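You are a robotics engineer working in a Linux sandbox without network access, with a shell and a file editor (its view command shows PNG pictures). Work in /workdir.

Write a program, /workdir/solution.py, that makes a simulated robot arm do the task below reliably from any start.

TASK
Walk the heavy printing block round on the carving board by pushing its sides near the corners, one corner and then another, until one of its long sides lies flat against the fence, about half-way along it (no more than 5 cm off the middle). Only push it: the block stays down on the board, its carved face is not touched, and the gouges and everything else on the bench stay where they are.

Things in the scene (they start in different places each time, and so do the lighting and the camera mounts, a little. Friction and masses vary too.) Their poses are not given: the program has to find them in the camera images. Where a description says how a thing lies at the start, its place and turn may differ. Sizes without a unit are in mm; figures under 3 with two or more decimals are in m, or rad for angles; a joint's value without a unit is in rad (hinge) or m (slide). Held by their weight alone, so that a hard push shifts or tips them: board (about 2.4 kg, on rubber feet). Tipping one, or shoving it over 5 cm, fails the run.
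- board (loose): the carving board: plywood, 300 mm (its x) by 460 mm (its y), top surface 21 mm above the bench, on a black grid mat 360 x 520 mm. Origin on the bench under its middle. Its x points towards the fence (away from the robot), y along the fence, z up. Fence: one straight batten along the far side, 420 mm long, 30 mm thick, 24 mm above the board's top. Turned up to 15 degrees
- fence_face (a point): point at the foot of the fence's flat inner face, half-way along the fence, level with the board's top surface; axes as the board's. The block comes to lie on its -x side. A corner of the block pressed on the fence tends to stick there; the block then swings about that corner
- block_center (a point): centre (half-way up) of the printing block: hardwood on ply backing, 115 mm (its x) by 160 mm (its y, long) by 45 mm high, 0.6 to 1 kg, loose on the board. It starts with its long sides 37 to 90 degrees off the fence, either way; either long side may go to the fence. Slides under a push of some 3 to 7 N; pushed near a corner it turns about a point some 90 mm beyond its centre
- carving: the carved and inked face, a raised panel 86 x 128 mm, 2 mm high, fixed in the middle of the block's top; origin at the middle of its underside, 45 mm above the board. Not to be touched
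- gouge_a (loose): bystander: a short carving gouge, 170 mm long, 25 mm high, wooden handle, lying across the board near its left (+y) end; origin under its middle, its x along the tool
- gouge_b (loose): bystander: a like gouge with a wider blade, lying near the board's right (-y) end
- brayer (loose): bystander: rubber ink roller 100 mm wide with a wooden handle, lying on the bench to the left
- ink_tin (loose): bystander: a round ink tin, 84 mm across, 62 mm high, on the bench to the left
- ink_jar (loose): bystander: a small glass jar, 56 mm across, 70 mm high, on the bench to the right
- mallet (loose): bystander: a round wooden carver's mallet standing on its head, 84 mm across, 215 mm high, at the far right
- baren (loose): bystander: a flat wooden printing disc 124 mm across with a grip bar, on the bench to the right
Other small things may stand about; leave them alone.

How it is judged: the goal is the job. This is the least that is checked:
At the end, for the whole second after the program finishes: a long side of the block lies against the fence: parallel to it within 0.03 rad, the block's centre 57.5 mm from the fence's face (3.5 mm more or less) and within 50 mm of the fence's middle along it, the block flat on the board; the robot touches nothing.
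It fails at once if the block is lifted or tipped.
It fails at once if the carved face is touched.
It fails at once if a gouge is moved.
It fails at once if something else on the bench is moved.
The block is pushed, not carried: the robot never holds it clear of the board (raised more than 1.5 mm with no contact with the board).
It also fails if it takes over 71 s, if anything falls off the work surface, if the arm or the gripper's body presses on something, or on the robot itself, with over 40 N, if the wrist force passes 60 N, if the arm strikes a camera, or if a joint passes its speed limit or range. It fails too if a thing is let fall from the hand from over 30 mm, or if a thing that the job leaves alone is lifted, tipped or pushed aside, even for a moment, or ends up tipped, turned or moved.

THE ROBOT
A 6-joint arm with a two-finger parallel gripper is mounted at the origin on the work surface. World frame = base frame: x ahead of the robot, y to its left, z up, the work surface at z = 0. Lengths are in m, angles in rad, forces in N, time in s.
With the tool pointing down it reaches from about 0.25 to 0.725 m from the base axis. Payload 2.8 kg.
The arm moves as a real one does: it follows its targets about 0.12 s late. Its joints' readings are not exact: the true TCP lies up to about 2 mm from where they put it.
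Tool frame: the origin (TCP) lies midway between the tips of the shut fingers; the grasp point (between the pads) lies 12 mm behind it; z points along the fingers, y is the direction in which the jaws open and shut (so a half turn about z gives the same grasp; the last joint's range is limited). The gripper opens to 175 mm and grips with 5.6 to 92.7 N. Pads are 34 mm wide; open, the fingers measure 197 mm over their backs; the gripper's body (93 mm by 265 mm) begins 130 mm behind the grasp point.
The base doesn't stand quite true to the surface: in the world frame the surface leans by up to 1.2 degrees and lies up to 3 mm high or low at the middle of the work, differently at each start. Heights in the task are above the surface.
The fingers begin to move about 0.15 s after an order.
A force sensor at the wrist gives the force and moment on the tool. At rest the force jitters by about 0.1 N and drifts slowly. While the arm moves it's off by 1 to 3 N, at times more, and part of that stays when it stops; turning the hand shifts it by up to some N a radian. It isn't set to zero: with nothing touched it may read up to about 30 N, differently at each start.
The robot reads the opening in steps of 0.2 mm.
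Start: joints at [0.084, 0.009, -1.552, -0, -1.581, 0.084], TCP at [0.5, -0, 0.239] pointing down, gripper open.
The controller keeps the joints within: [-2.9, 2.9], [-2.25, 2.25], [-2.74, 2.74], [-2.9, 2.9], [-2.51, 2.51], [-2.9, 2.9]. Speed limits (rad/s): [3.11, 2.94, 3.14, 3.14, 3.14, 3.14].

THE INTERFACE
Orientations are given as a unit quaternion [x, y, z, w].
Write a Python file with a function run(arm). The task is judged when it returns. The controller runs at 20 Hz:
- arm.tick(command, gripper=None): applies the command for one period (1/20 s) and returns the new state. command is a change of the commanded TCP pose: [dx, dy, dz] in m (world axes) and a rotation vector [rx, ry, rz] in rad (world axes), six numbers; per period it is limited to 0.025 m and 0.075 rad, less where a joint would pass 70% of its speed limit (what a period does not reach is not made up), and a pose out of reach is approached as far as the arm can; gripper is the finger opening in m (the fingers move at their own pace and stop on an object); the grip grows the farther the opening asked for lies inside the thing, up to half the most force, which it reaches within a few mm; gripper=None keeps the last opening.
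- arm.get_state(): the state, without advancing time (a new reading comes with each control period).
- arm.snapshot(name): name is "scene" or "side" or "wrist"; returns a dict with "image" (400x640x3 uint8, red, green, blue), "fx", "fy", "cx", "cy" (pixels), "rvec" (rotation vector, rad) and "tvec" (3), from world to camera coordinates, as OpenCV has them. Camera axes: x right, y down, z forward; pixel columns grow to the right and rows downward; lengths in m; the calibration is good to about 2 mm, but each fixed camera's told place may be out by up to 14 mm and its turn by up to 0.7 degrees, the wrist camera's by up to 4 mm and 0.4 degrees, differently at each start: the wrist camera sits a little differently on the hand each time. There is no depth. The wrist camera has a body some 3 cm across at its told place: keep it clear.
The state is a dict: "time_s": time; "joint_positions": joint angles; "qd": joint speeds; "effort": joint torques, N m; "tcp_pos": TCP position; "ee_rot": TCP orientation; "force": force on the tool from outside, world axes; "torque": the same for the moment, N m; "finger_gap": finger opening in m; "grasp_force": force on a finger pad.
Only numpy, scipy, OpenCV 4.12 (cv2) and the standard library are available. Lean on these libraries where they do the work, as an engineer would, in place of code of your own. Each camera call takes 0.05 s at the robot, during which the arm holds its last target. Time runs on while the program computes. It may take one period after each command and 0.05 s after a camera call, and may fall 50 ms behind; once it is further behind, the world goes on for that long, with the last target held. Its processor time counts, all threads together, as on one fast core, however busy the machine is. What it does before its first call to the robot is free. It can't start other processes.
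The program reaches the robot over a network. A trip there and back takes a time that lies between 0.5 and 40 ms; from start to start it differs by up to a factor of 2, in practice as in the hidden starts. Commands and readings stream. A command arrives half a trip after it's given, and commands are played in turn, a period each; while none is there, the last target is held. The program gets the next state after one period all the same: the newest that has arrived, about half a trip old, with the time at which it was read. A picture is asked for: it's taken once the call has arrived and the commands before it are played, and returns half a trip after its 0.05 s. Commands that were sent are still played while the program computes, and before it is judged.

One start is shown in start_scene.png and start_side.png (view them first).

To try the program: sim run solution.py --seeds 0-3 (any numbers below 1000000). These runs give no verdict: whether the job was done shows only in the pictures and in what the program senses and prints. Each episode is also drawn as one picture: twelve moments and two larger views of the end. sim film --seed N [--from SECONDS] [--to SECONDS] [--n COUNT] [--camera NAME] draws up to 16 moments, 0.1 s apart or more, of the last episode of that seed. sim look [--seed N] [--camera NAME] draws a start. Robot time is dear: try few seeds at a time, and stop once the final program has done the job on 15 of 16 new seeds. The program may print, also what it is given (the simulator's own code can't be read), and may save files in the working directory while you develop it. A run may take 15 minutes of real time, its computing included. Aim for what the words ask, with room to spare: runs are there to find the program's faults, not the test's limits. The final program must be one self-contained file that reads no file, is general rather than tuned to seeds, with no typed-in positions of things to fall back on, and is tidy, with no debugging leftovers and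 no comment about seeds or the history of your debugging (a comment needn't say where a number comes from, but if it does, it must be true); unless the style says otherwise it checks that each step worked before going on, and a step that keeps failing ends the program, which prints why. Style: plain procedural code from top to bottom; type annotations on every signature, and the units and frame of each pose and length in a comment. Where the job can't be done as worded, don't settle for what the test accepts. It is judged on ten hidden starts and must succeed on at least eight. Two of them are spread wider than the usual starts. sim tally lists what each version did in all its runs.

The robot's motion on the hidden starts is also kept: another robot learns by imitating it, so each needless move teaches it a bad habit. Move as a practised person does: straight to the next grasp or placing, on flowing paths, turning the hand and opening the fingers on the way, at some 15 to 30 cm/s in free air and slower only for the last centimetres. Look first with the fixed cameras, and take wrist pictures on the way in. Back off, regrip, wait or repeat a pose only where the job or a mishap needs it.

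View /workdir/start_scene.png

View /workdir/start_side.png

```bash
cd /workdir; ls -la; sim --help; sim run --help; sim look --help; sim film --help; nproc; python3 -c "import cv2,scipy,sys;print(cv2.__version__,scipy.__version__,sys.version)"
```

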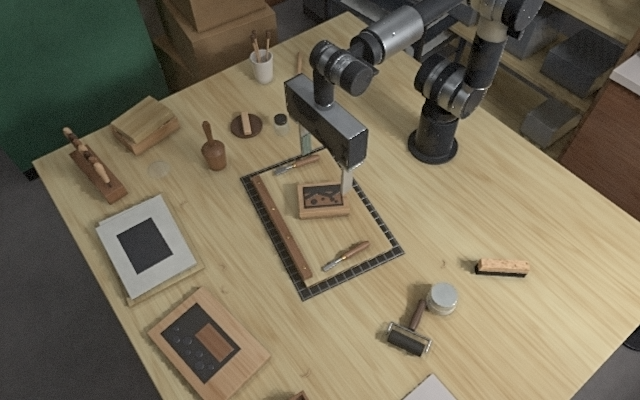

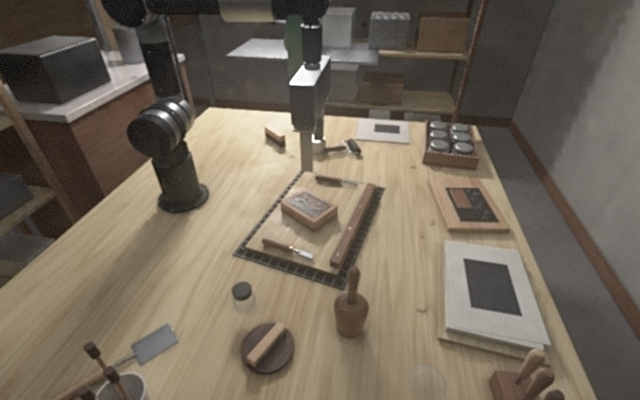

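```text
total 744
drwxr-xr-x  3 agent agent   4096 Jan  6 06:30 .
drwxr-xr-x 23 root  root    4096 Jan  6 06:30 ..
drwxr-xr-x  2 agent agent   4096 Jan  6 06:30 pics
-rw-r--r--  1 agent agent 387931 Jan  1  1970 start_scene.png
-rw-r--r--  1 agent agent 356822 Jan  1  1970 start_side.png
usage: sim [-h] {run,look,film,tally} ...

positional arguments:
  {run,look,film,tally}

options:
  -h, --help            show this help message and exit
usage: sim run [-h] [--seeds SEEDS] [--film] program

positional arguments:
  program

options:
  -h, --help     show this help message and exit
  --seeds SEEDS
  --film
usage: sim look [-h] [--seed SEED] [--camera CAMERA]

options:
  -h, --help       show this help message and exit
  --seed SEED
  --camera CAMERA
usage: sim film [-h] [--seed SEED] [--from START] [--to STOP] [--n N]
                [--camera CAMERA]

options:
  -h, --help       show this help message and exit
  --seed SEED
  --from START
  --to STOP
  --n N
  --camera CAMERA
4
4.12.0 1.16.1 3.13.15 (main, Aug  5 2026, 12:25:43) [GCC 15.3.0]
```

```bash
cd /workdir; ls pics; for s in 0 1 2; do sim look --seed $s --camera wrist; done; sim look --seed 1; ls pics
cat > probe.py <<'E'
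import numpy as np, pickle, time
def run(arm):
    s=arm.get_state(); print(s)
    d={n:arm.snapshot(n) for n in ("scene","side","wrist")}
    for n in d: print(n,{k:v for k,v in d[n].items() if k!='image'})
    pickle.dump((s,d),open(f'/workdir/probe_{int(time.time()*1000)}.pkl','wb'))
    for i in range(30):
        s=arm.tick([0,0,0,0,0,0],0.0)
        print(round(s['time_s'],3),s['finger_gap'],s['force'])
    d={n:arm.snapshot(n) for n in ("scene","side","wrist")}
    pickle.dump((s,d),open(f'/workdir/probe_{int(time.time()*1000)}.pkl','wb'))
E
sim run probe.py --seeds 0; ls . pics
```

```text
picture: /workdir/pics/look_1.png
picture: /workdir/pics/look_2.png
picture: /workdir/pics/look_3.png
picture: /workdir/pics/look_4.png
look_1.png
look_2.png
look_3.png
look_4.png
seed 0: ran (3.12 s)
  peaks (forces smoothed over 0.04 s; joint_speed as a share of its limit): {'wrist_N': 0.05, 'joint_speed': 0.0}
  printed:
    {'time_s': 0.0, 'joint_positions': array([ 8.36004916e-02,  8.92363401e-03, -1.55299447e+00,  1.16397369e-04,
           -1.58089994e+00,  8.35899199e-02]), 'qd': array([ 7.75859863e-04, -4.24946194e-04, -1.28988269e-03, -3.97875731e-04,
           -1.42851525e-03,  5.37773465e-05]), 'effort': array([-2.81792020e-01, -2.58982768e+01,  2.56556639e+01, -1.25011269e+00,
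           -5.78227211e-04,  2.04567290e-03]), 'tcp_pos': array([4.99651766e-01, 9.88695769e-06, 2.37907683e-01]), 'ee_rot': array([ 9.99999811e-01,  5.83816800e-06, -6.15417829e-04, -6.83384542e-06]), 'force': array([  5.66002222,  11.00475031, -18.44100577]), 'torque': array([ 0.20305476, -0.14594523, -0.0232865 ]), 'grasp_force': 0.0, 'finger_gap': 0.17496}
    scene {'fx': 469.92936563762476, 'fy': 469.92936563762476, 'cx': 322.1371277405621, 'cy': 201.23864127316975, 'rvec': array([ 0.88395707,  2.70556038, -0.77112424]), 'tvec': array([ 0.39273868, -0.23036707,  1.77661145])}
    side {'fx': 332.4766066432778, 'fy': 332.4766066432778, 'cx': 319.1504583512902, 'cy': 196.20417317498683, 'rvec': array([ 2.18229314,  0.17674483, -0.08583892]), 'tvec': array([-0.52372117,  0.00946663,  1.24266725])}
    wrist {'fx': 304.19148036049666, 'fy': 304.19148036049666, 'cx': 317.34053605916307, 'cy': 198.26649660288624, 'rvec': array([-2.10224571,  2.10472406,  0.2351514 ]), 'tvec': array([0.00606134, 0.45860281, 0.59564257])}
    0.208 0.17496 [  5.64196352  11.03694315 -18.36686878]
    0.258 0.17496 [  5.59721662  11.21106691 -18.37852481]
    0.308 0.17496 [  5.76317471  10.91400838 -18.50680353]
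    0.358 0.16945200000000002 [  5.6846852   10.65469859 -18.46633756]
    0.408 0.159246 [  5.41652441  10.89926087 -18.41151182]
    0.458 0.14758200000000002 [  5.71169483  10.90059245 -18.39643468]
    0.508 0.135108 [  5.63228242  11.0810558  -18.63739884]
    0.558 0.122634 [  5.37577226  10.97394276 -18.40322845]
    0.608 0.109998 [  5.79477453  11.12133996 -18.23447419]
    0.658 0.097362 [  5.51995521  11.03212611 -18.49385952]
    0.708 0.08472600000000001 [  5.56852266  10.89453228 -18.49420683]
    0.758 0.07209 [  5.63794002  11.15179028 -18.37183492]
    0.808 0.059454 [  5.74965655  10.84027973 -18.41443971]
    0.858 0.046818000000000005 [  5.64304108  10.77669863 -18.38036664]
    0.908 0.034182000000000004 [  5.76763366  10.95228247 -18.42732898]
    0.958 0.021546000000000003 [  5.51563786  11.10582903 -18.16470984]
    1.008 0.009234000000000001 [  5.72597527  11.0322045  -18.59987643]
    1.058 0.0032400000000000003 [  5.49317495  10.99639363 -18.57092693]
    1.108 0.001134 [  5.76757739  11.0179309  -18.50705075]
    1.158 0.000486 [  5.63019721  10.87596794 -18.55482718]
    1.208 0.000486 [  5.60193973  10.98675619 -18.4900666 ]
    1.258 0.000486 [  5.73054538  11.00860501 -18.43257889]
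    1.308 0.000486 [  5.66312043  11.14436853 -18.20204426]
    1.358 0.000486 [  5.59512225  10.93091014 -18.53318182]
    1.408 0.000486 [  5.98540668  11.14390472 -18.39649946]
    1.458 0.000486 [  5.59198051  10.95817785 -18.75419349]
    1.508 0.000486 [  5.85828298  11.15314238 -18.50998305]
    1.558 0.000486 [  5.55204784  10.93100858 -18.60829608]
    1.608 0.000486 [  5.73282862  11.12603337 -18.34120143]
    1.658 0.000486 [  5.78932132  11.02837941 -18.30590643]
seed 0 drawn, picture: /workdir/pics/film_1_0.png
1 run
.:
pics
probe.py
probe_1799217049214.pkl
probe_1799217051162.pkl
start_scene.png
start_side.png

pics:
film_1_0.png
look_1.png
look_2.png
look_3.png
look_4.png
```

View /workdir/pics/look_1.png

View /workdir/pics/look_2.png

View /workdir/pics/look_3.png

View /workdir/pics/film_1_0.png

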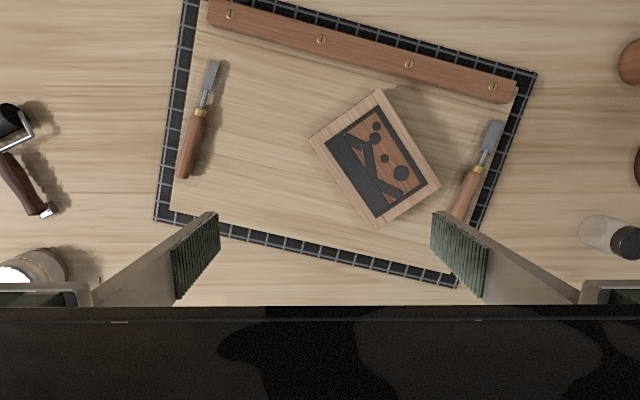

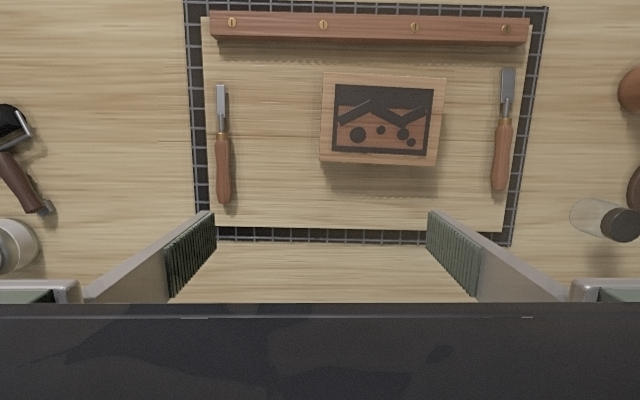

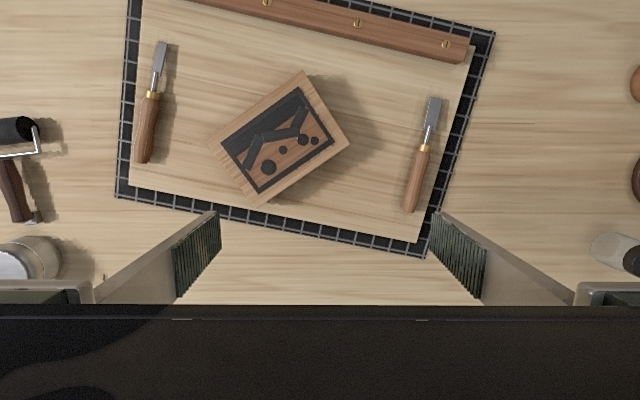

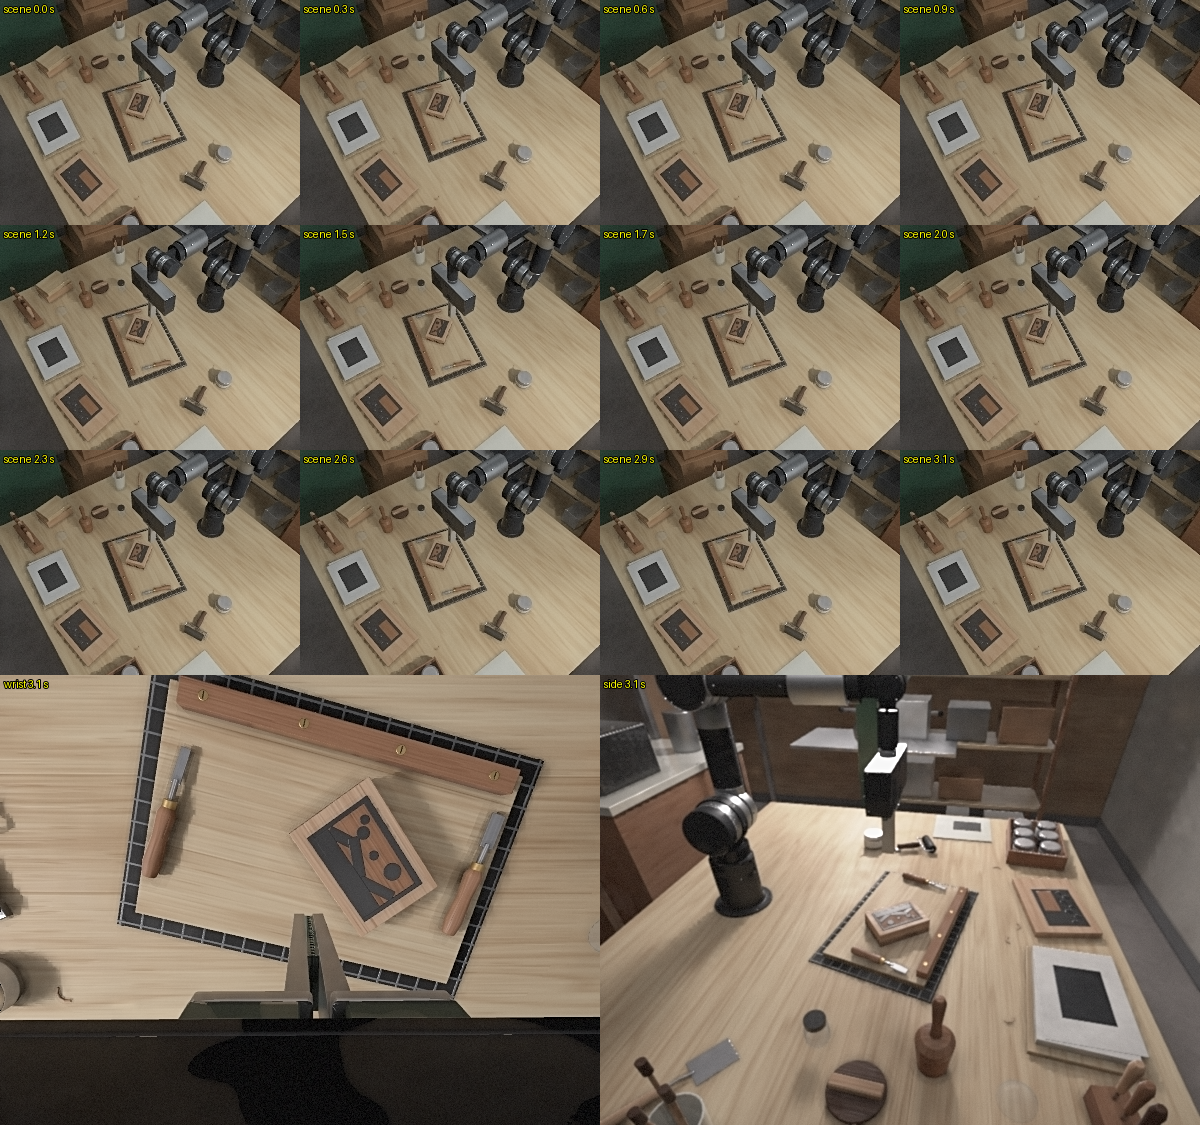

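```bash
cd /workdir; for s in $(seq 3 26); do sim look --seed $s --camera wrist; done | tail -1; python3 -c "
import cv2,numpy as np
ims=[cv2.imread(f'pics/look_{i}.png')[:310,60:580] for i in range(5,29)]
for k in range(2):
  cv2.imwrite(f'm{k}.png',np.vstack([np.hstack(ims[k*12+r*3:k*12+r*3+3]) for r in range(4)]))
"; sim tally
```

View /workdir/m0.png

View /workdir/m1.png

```text
picture: /workdir/pics/look_28.png
version 1, probe.py: 1 runs, on seeds 0; peak wrist force 0 N, highest fall 0 mm, largest shift of a thing to be left alone 0 mm
The program as it stands hasn't run.
```

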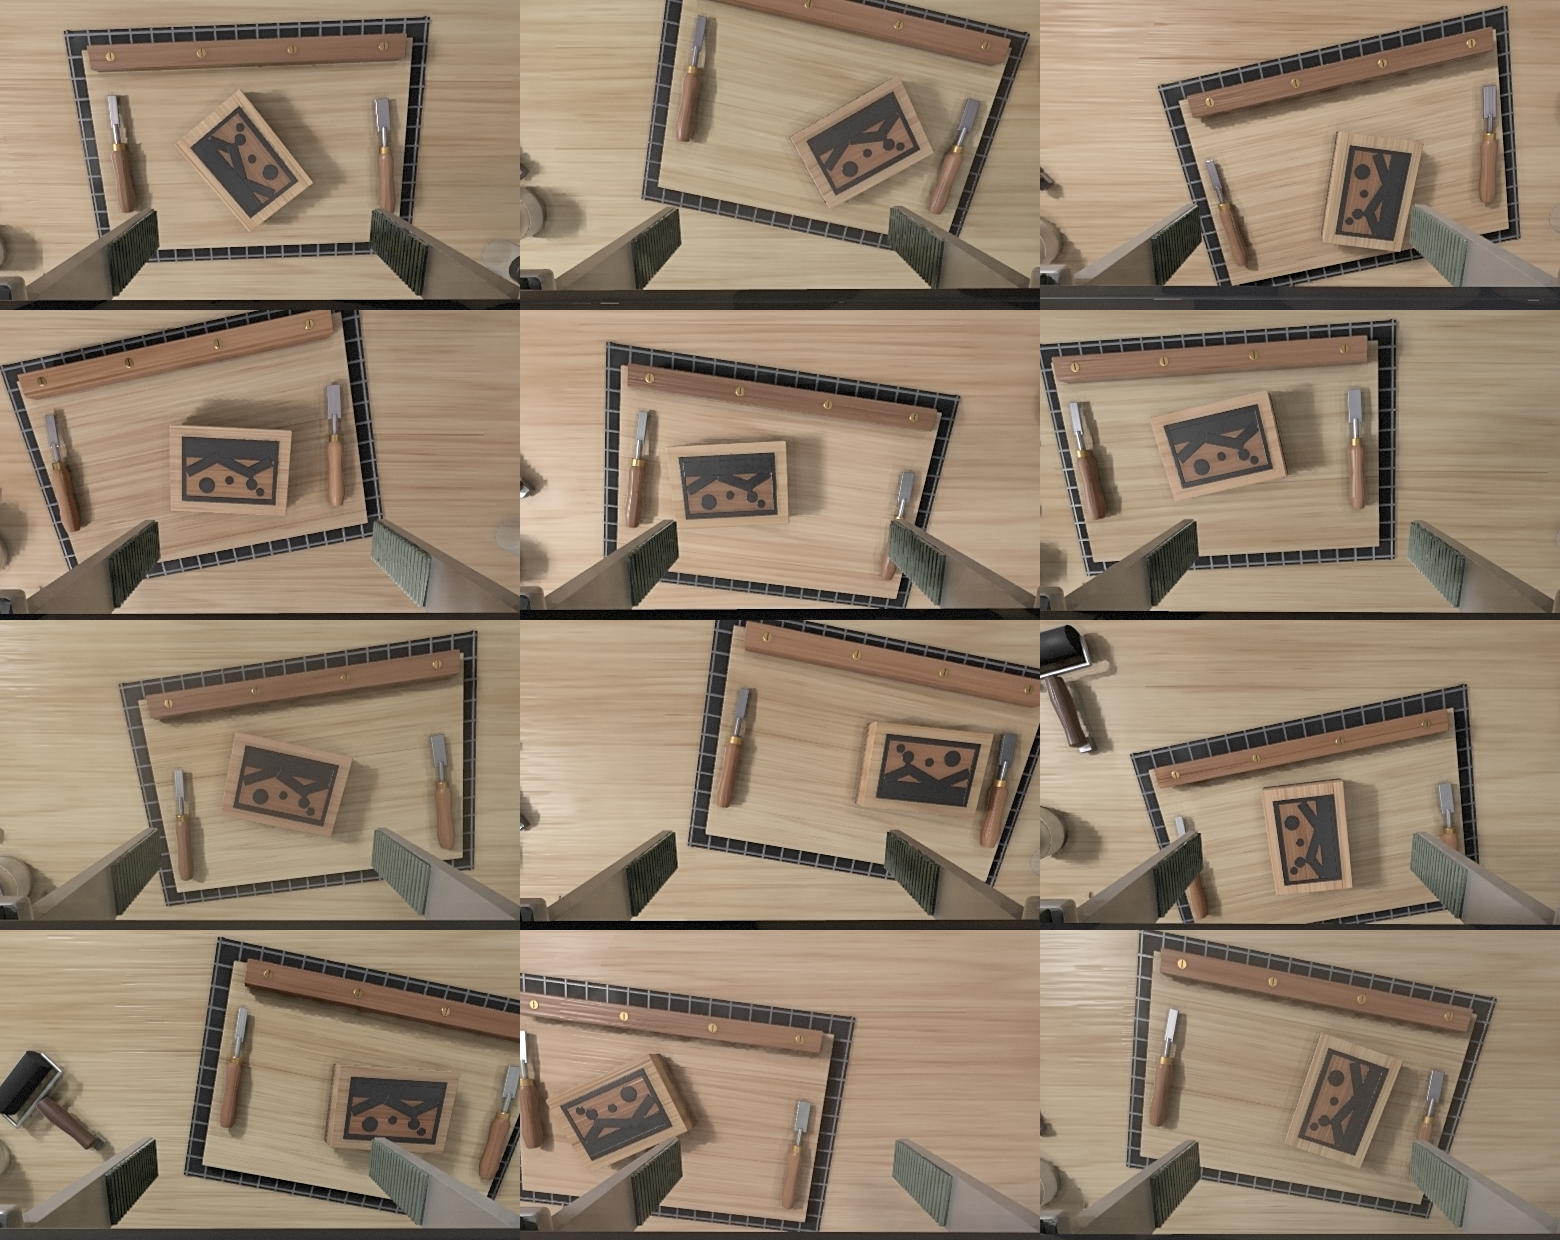

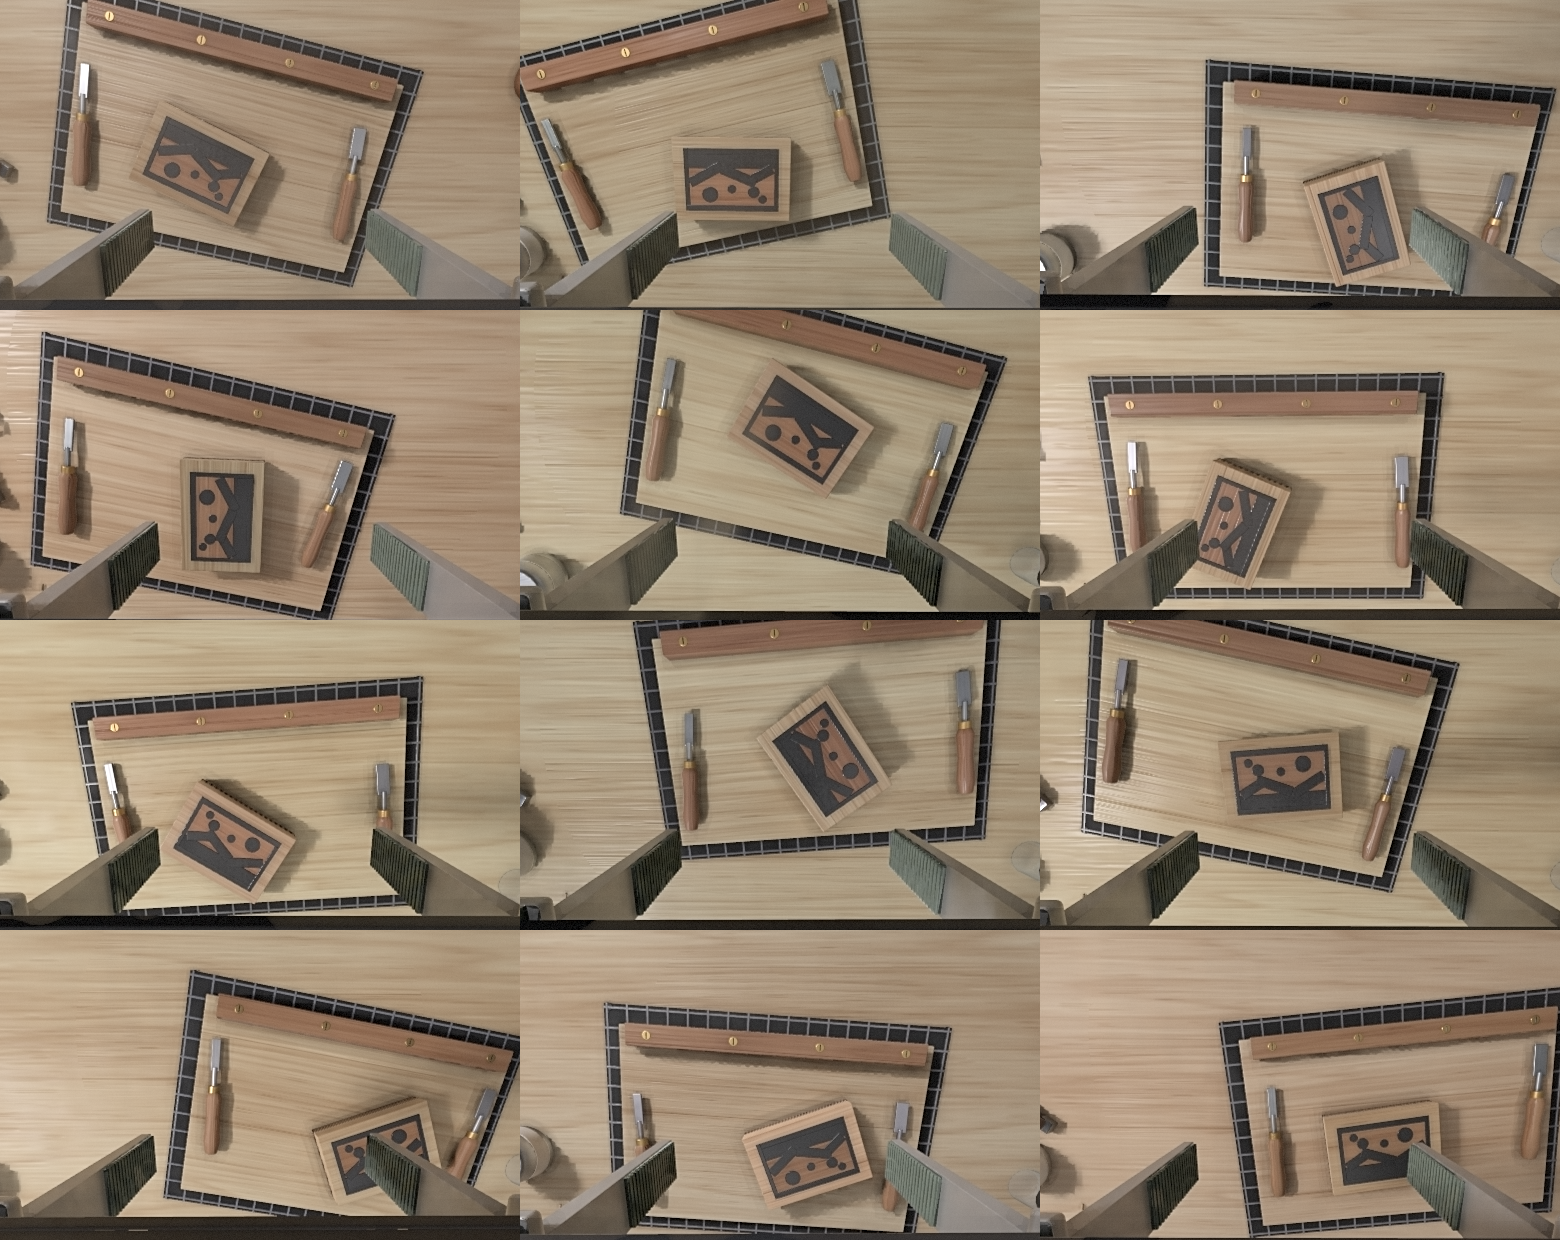

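```bash
cd /workdir; mkdir -p dev; mv probe* m0.png m1.png dev/; cd dev; cat > a.py <<'E'
import pickle,glob,cv2,numpy as np
from scipy.spatial.transform import Rotation as R
f=sorted(glob.glob('probe_*.pkl'))
out=[]
for p in f:
    s,d=pickle.load(open(p,'rb'))
    for n,c in d.items():
        Rm=R.from_rotvec(c['rvec']).as_matrix(); C=-Rm.T@c['tvec']; print(n,C,Rm[2])
    c=d['wrist'];Rm=R.from_rotvec(c['rvec']).as_matrix(); C=-Rm.T@c['tvec']
    Rt=R.from_quat(s['ee_rot']).as_matrix(); print('cam in tool',Rt.T@(C-s['tcp_pos']))
    q=Rm@s['tcp_pos']+c['tvec']; print('tcp px',q[0]/q[2]*c['fx']+c['cx'],q[1]/q[2]*c['fy']+c['cy'],q)
im=d['wrist']['image'][:,:,::-1]
a=cv2.resize(im[190:320,240:400],None,fx=5,fy=5,interpolation=cv2.INTER_CUBIC)
s0,d0=pickle.load(open(f[0],'rb'))
b=cv2.resize(d0['wrist']['image'][190:320,80:240,::-1],None,fx=5,fy=5,interpolation=cv2.INTER_CUBIC)
c=cv2.resize(d['side']['image'][60:190,240:400,::-1],None,fx=5,fy=5,interpolation=cv2.INTER_CUBIC)
e=cv2.resize(d['scene']['image'][120:250,240:400,::-1],None,fx=5,fy=5,interpolation=cv2.INTER_CUBIC)
cv2.imwrite('v.png',np.vstack([np.hstack([a,b]),np.hstack([c,e])]))
rows=[]
for n in d0:
    im=d0[n]['image'].astype(np.float32)+5
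    r,g,b=cv2.split(im)
    rows.append(np.hstack([np.clip((r-b)/(r+b)*600+40,0,255),np.clip((r-g)/(r+g)*1000+40,0,255)]))
cv2.imwrite('v2.png',np.vstack(rows))
E
python3 a.py
```

View /workdir/dev/v.png

View /workdir/dev/v2.png

```text
scene [1.01762407 0.66705412 1.37227582] [-0.33100959 -0.41799012 -0.84600054]
side [ 0.6743953  -0.91222854  0.72912649] [-0.12733466  0.80541462 -0.57887233]
wrist [0.57890627 0.00554815 0.4795624 ] [-2.20998642e-01 -4.98780239e-05 -9.75274114e-01]
cam in tool [ 0.07895707 -0.00554065 -0.24175201]
tcp px 324.01307512467434 226.9597499075512 [0.00555391 0.02388294 0.253195  ]
scene [1.01762407 0.66705412 1.37227582] [-0.33100959 -0.41799012 -0.84600054]
side [ 0.6743953  -0.91222854  0.72912649] [-0.12733466  0.80541462 -0.57887233]
wrist [0.57890624 0.00554796 0.47956231] [-2.20998910e-01 -5.03138667e-05 -9.75274053e-01]
cam in tool [ 0.07895662 -0.00554081 -0.24175625]
tcp px 324.0122935747563 226.95937513855358 [0.00555335 0.023883   0.25319893]
[ WARN:0@0.703] global loadsave.cpp:1063 imwrite_ Unsupported depth image for selected encoder is fallbacked to CV_8U.
```

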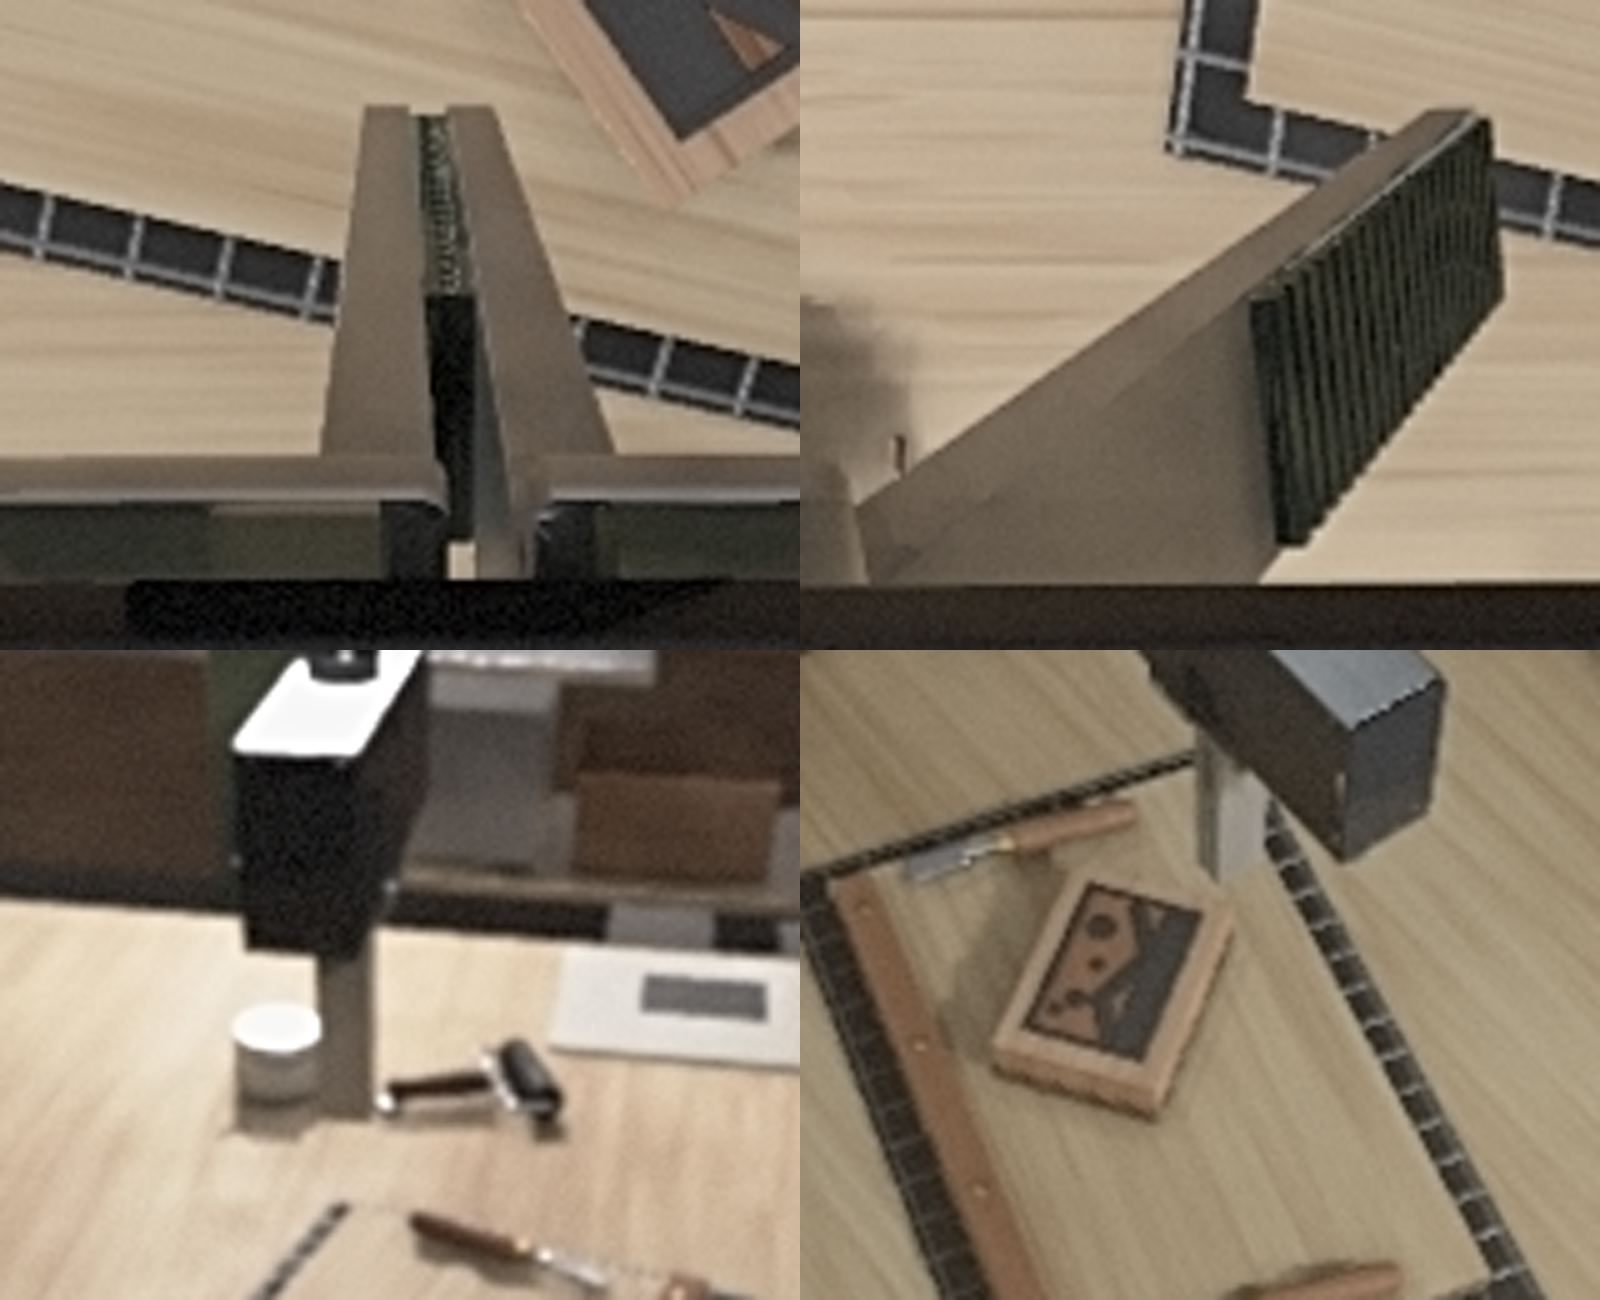

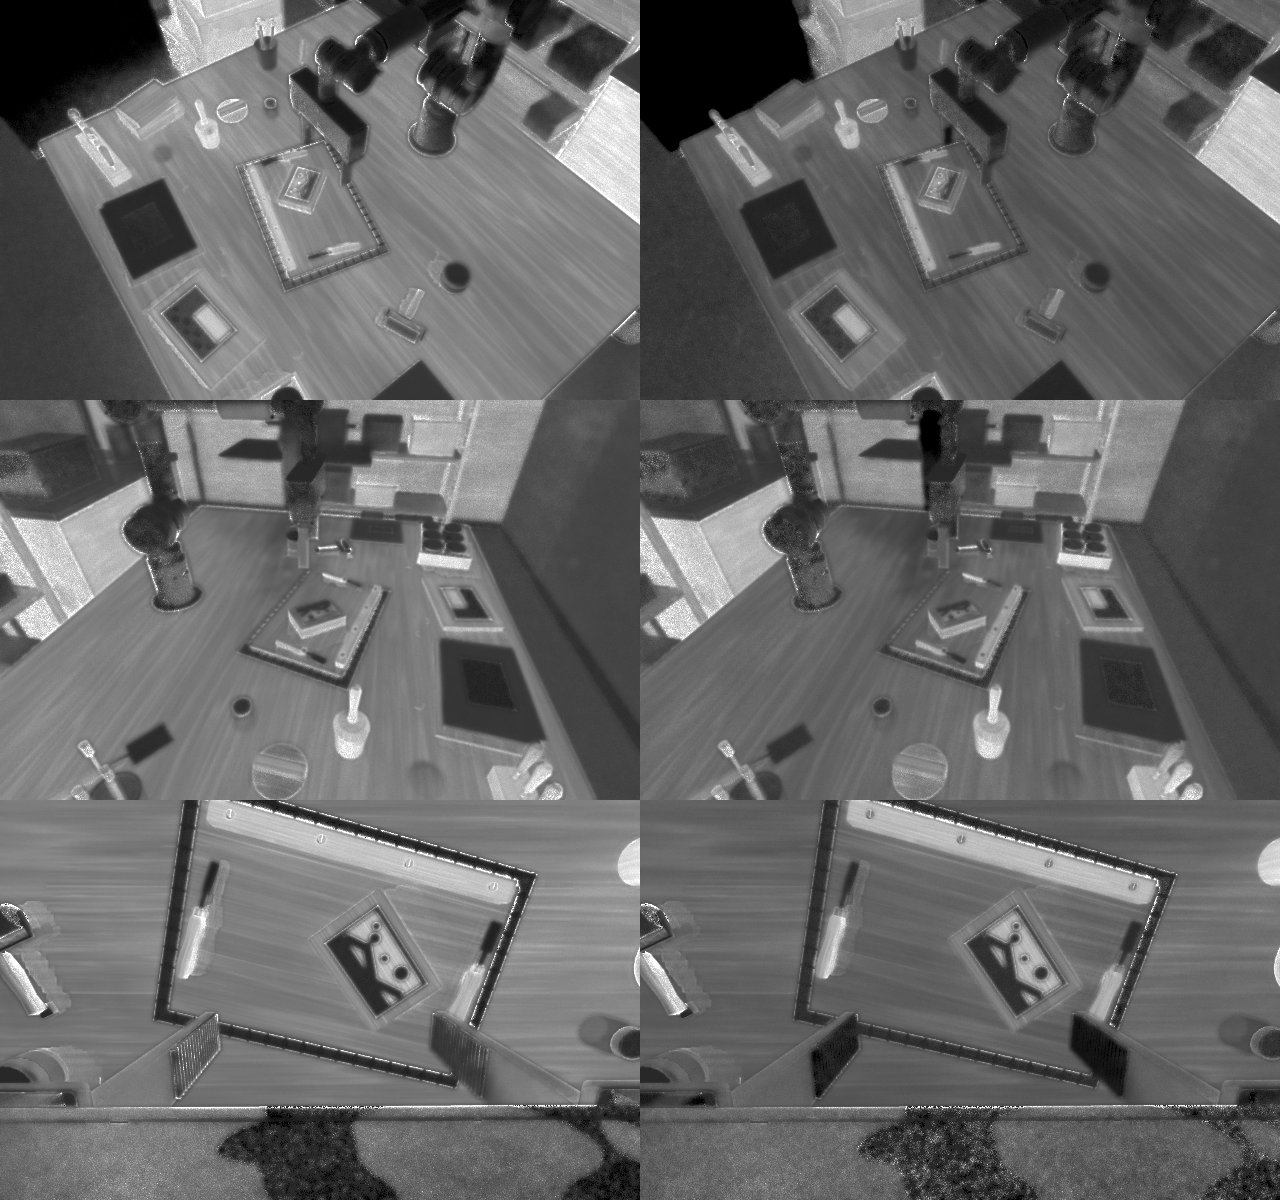

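```bash
cd /workdir; mkdir -p dev/st; cat > dev/probe2.py <<'E'
import numpy as np, pickle, time
def run(arm):
    s=arm.get_state()
    d={n:arm.snapshot(n) for n in ("scene","side","wrist")}
    print([(round(c['fx'],1),round(c['cx'],1),round(c['cy'],1)) for c in d.values()], arm.get_state()['time_s'])
    pickle.dump((s,d),open(f'/workdir/dev/st/{time.time_ns()}.pkl','wb'))
E
time sim run dev/probe2.py --seeds 10-17,24 | grep -v -e peaks -e drawn -e printed; ls dev/st
```

```bash
cd /workdir; mkdir -p dev/lk; for s in $(seq 100 139); do for c in scene side wrist; do p=$(sim look --seed $s --camera $c | cut -d' ' -f2); mv $p dev/lk/${s}_$c.png; done; done; cd dev; python3 -c "
import cv2,numpy as np
cv2.imwrite('v.png',np.vstack([np.hstack([cv2.imread(f'lk/{100+r*5+k}_scene.png')[70:340,160:470] for k in range(5)]) for r in range(4)]))
cv2.imwrite('v2.png',np.vstack([np.hstack([cv2.imread(f'lk/{100+r*5+k}_side.png')[110:380,160:470] for k in range(5)]) for r in range(4)]))"
```

View /workdir/dev/v.png

View /workdir/dev/v2.png

```text
seed 10: ran (1.46 s)
    [(469.9, 322.1, 201.2), (332.5, 319.2, 196.2), (304.2, 317.3, 198.3)] 0.1583
seed 11: ran (1.46 s)
    [(469.9, 322.1, 201.2), (332.5, 319.2, 196.2), (304.2, 317.3, 198.3)] 0.1583
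seed 12: ran (1.46 s)
    [(469.9, 322.1, 201.2), (332.5, 319.2, 196.2), (304.2, 317.3, 198.3)] 0.1583
seed 13: ran (1.46 s)
    [(469.9, 322.1, 201.2), (332.5, 319.2, 196.2), (304.2, 317.3, 198.3)] 0.1583
seed 14: ran (1.46 s)
    [(469.9, 322.1, 201.2), (332.5, 319.2, 196.2), (304.2, 317.3, 198.3)] 0.1583
seed 15: ran (1.46 s)
    [(469.9, 322.1, 201.2), (332.5, 319.2, 196.2), (304.2, 317.3, 198.3)] 0.1583
seed 16: ran (1.46 s)
    [(469.9, 322.1, 201.2), (332.5, 319.2, 196.2), (304.2, 317.3, 198.3)] 0.1583
seed 17: ran (1.46 s)
    [(469.9, 322.1, 201.2), (332.5, 319.2, 196.2), (304.2, 317.3, 198.3)] 0.1583
seed 24: ran (1.46 s)
    [(469.9, 322.1, 201.2), (332.5, 319.2, 196.2), (304.2, 317.3, 198.3)] 0.1583
9 run
1799217377443326732.pkl
1799217377483652216.pkl
1799217377600518875.pkl
1799217377780581165.pkl
1799217381637719846.pkl
1799217382336550681.pkl
1799217382465327863.pkl
1799217382758632783.pkl
1799217384997710756.pkl

real	0m13.958s
user	0m0.051s
sys	0m0.014s
```

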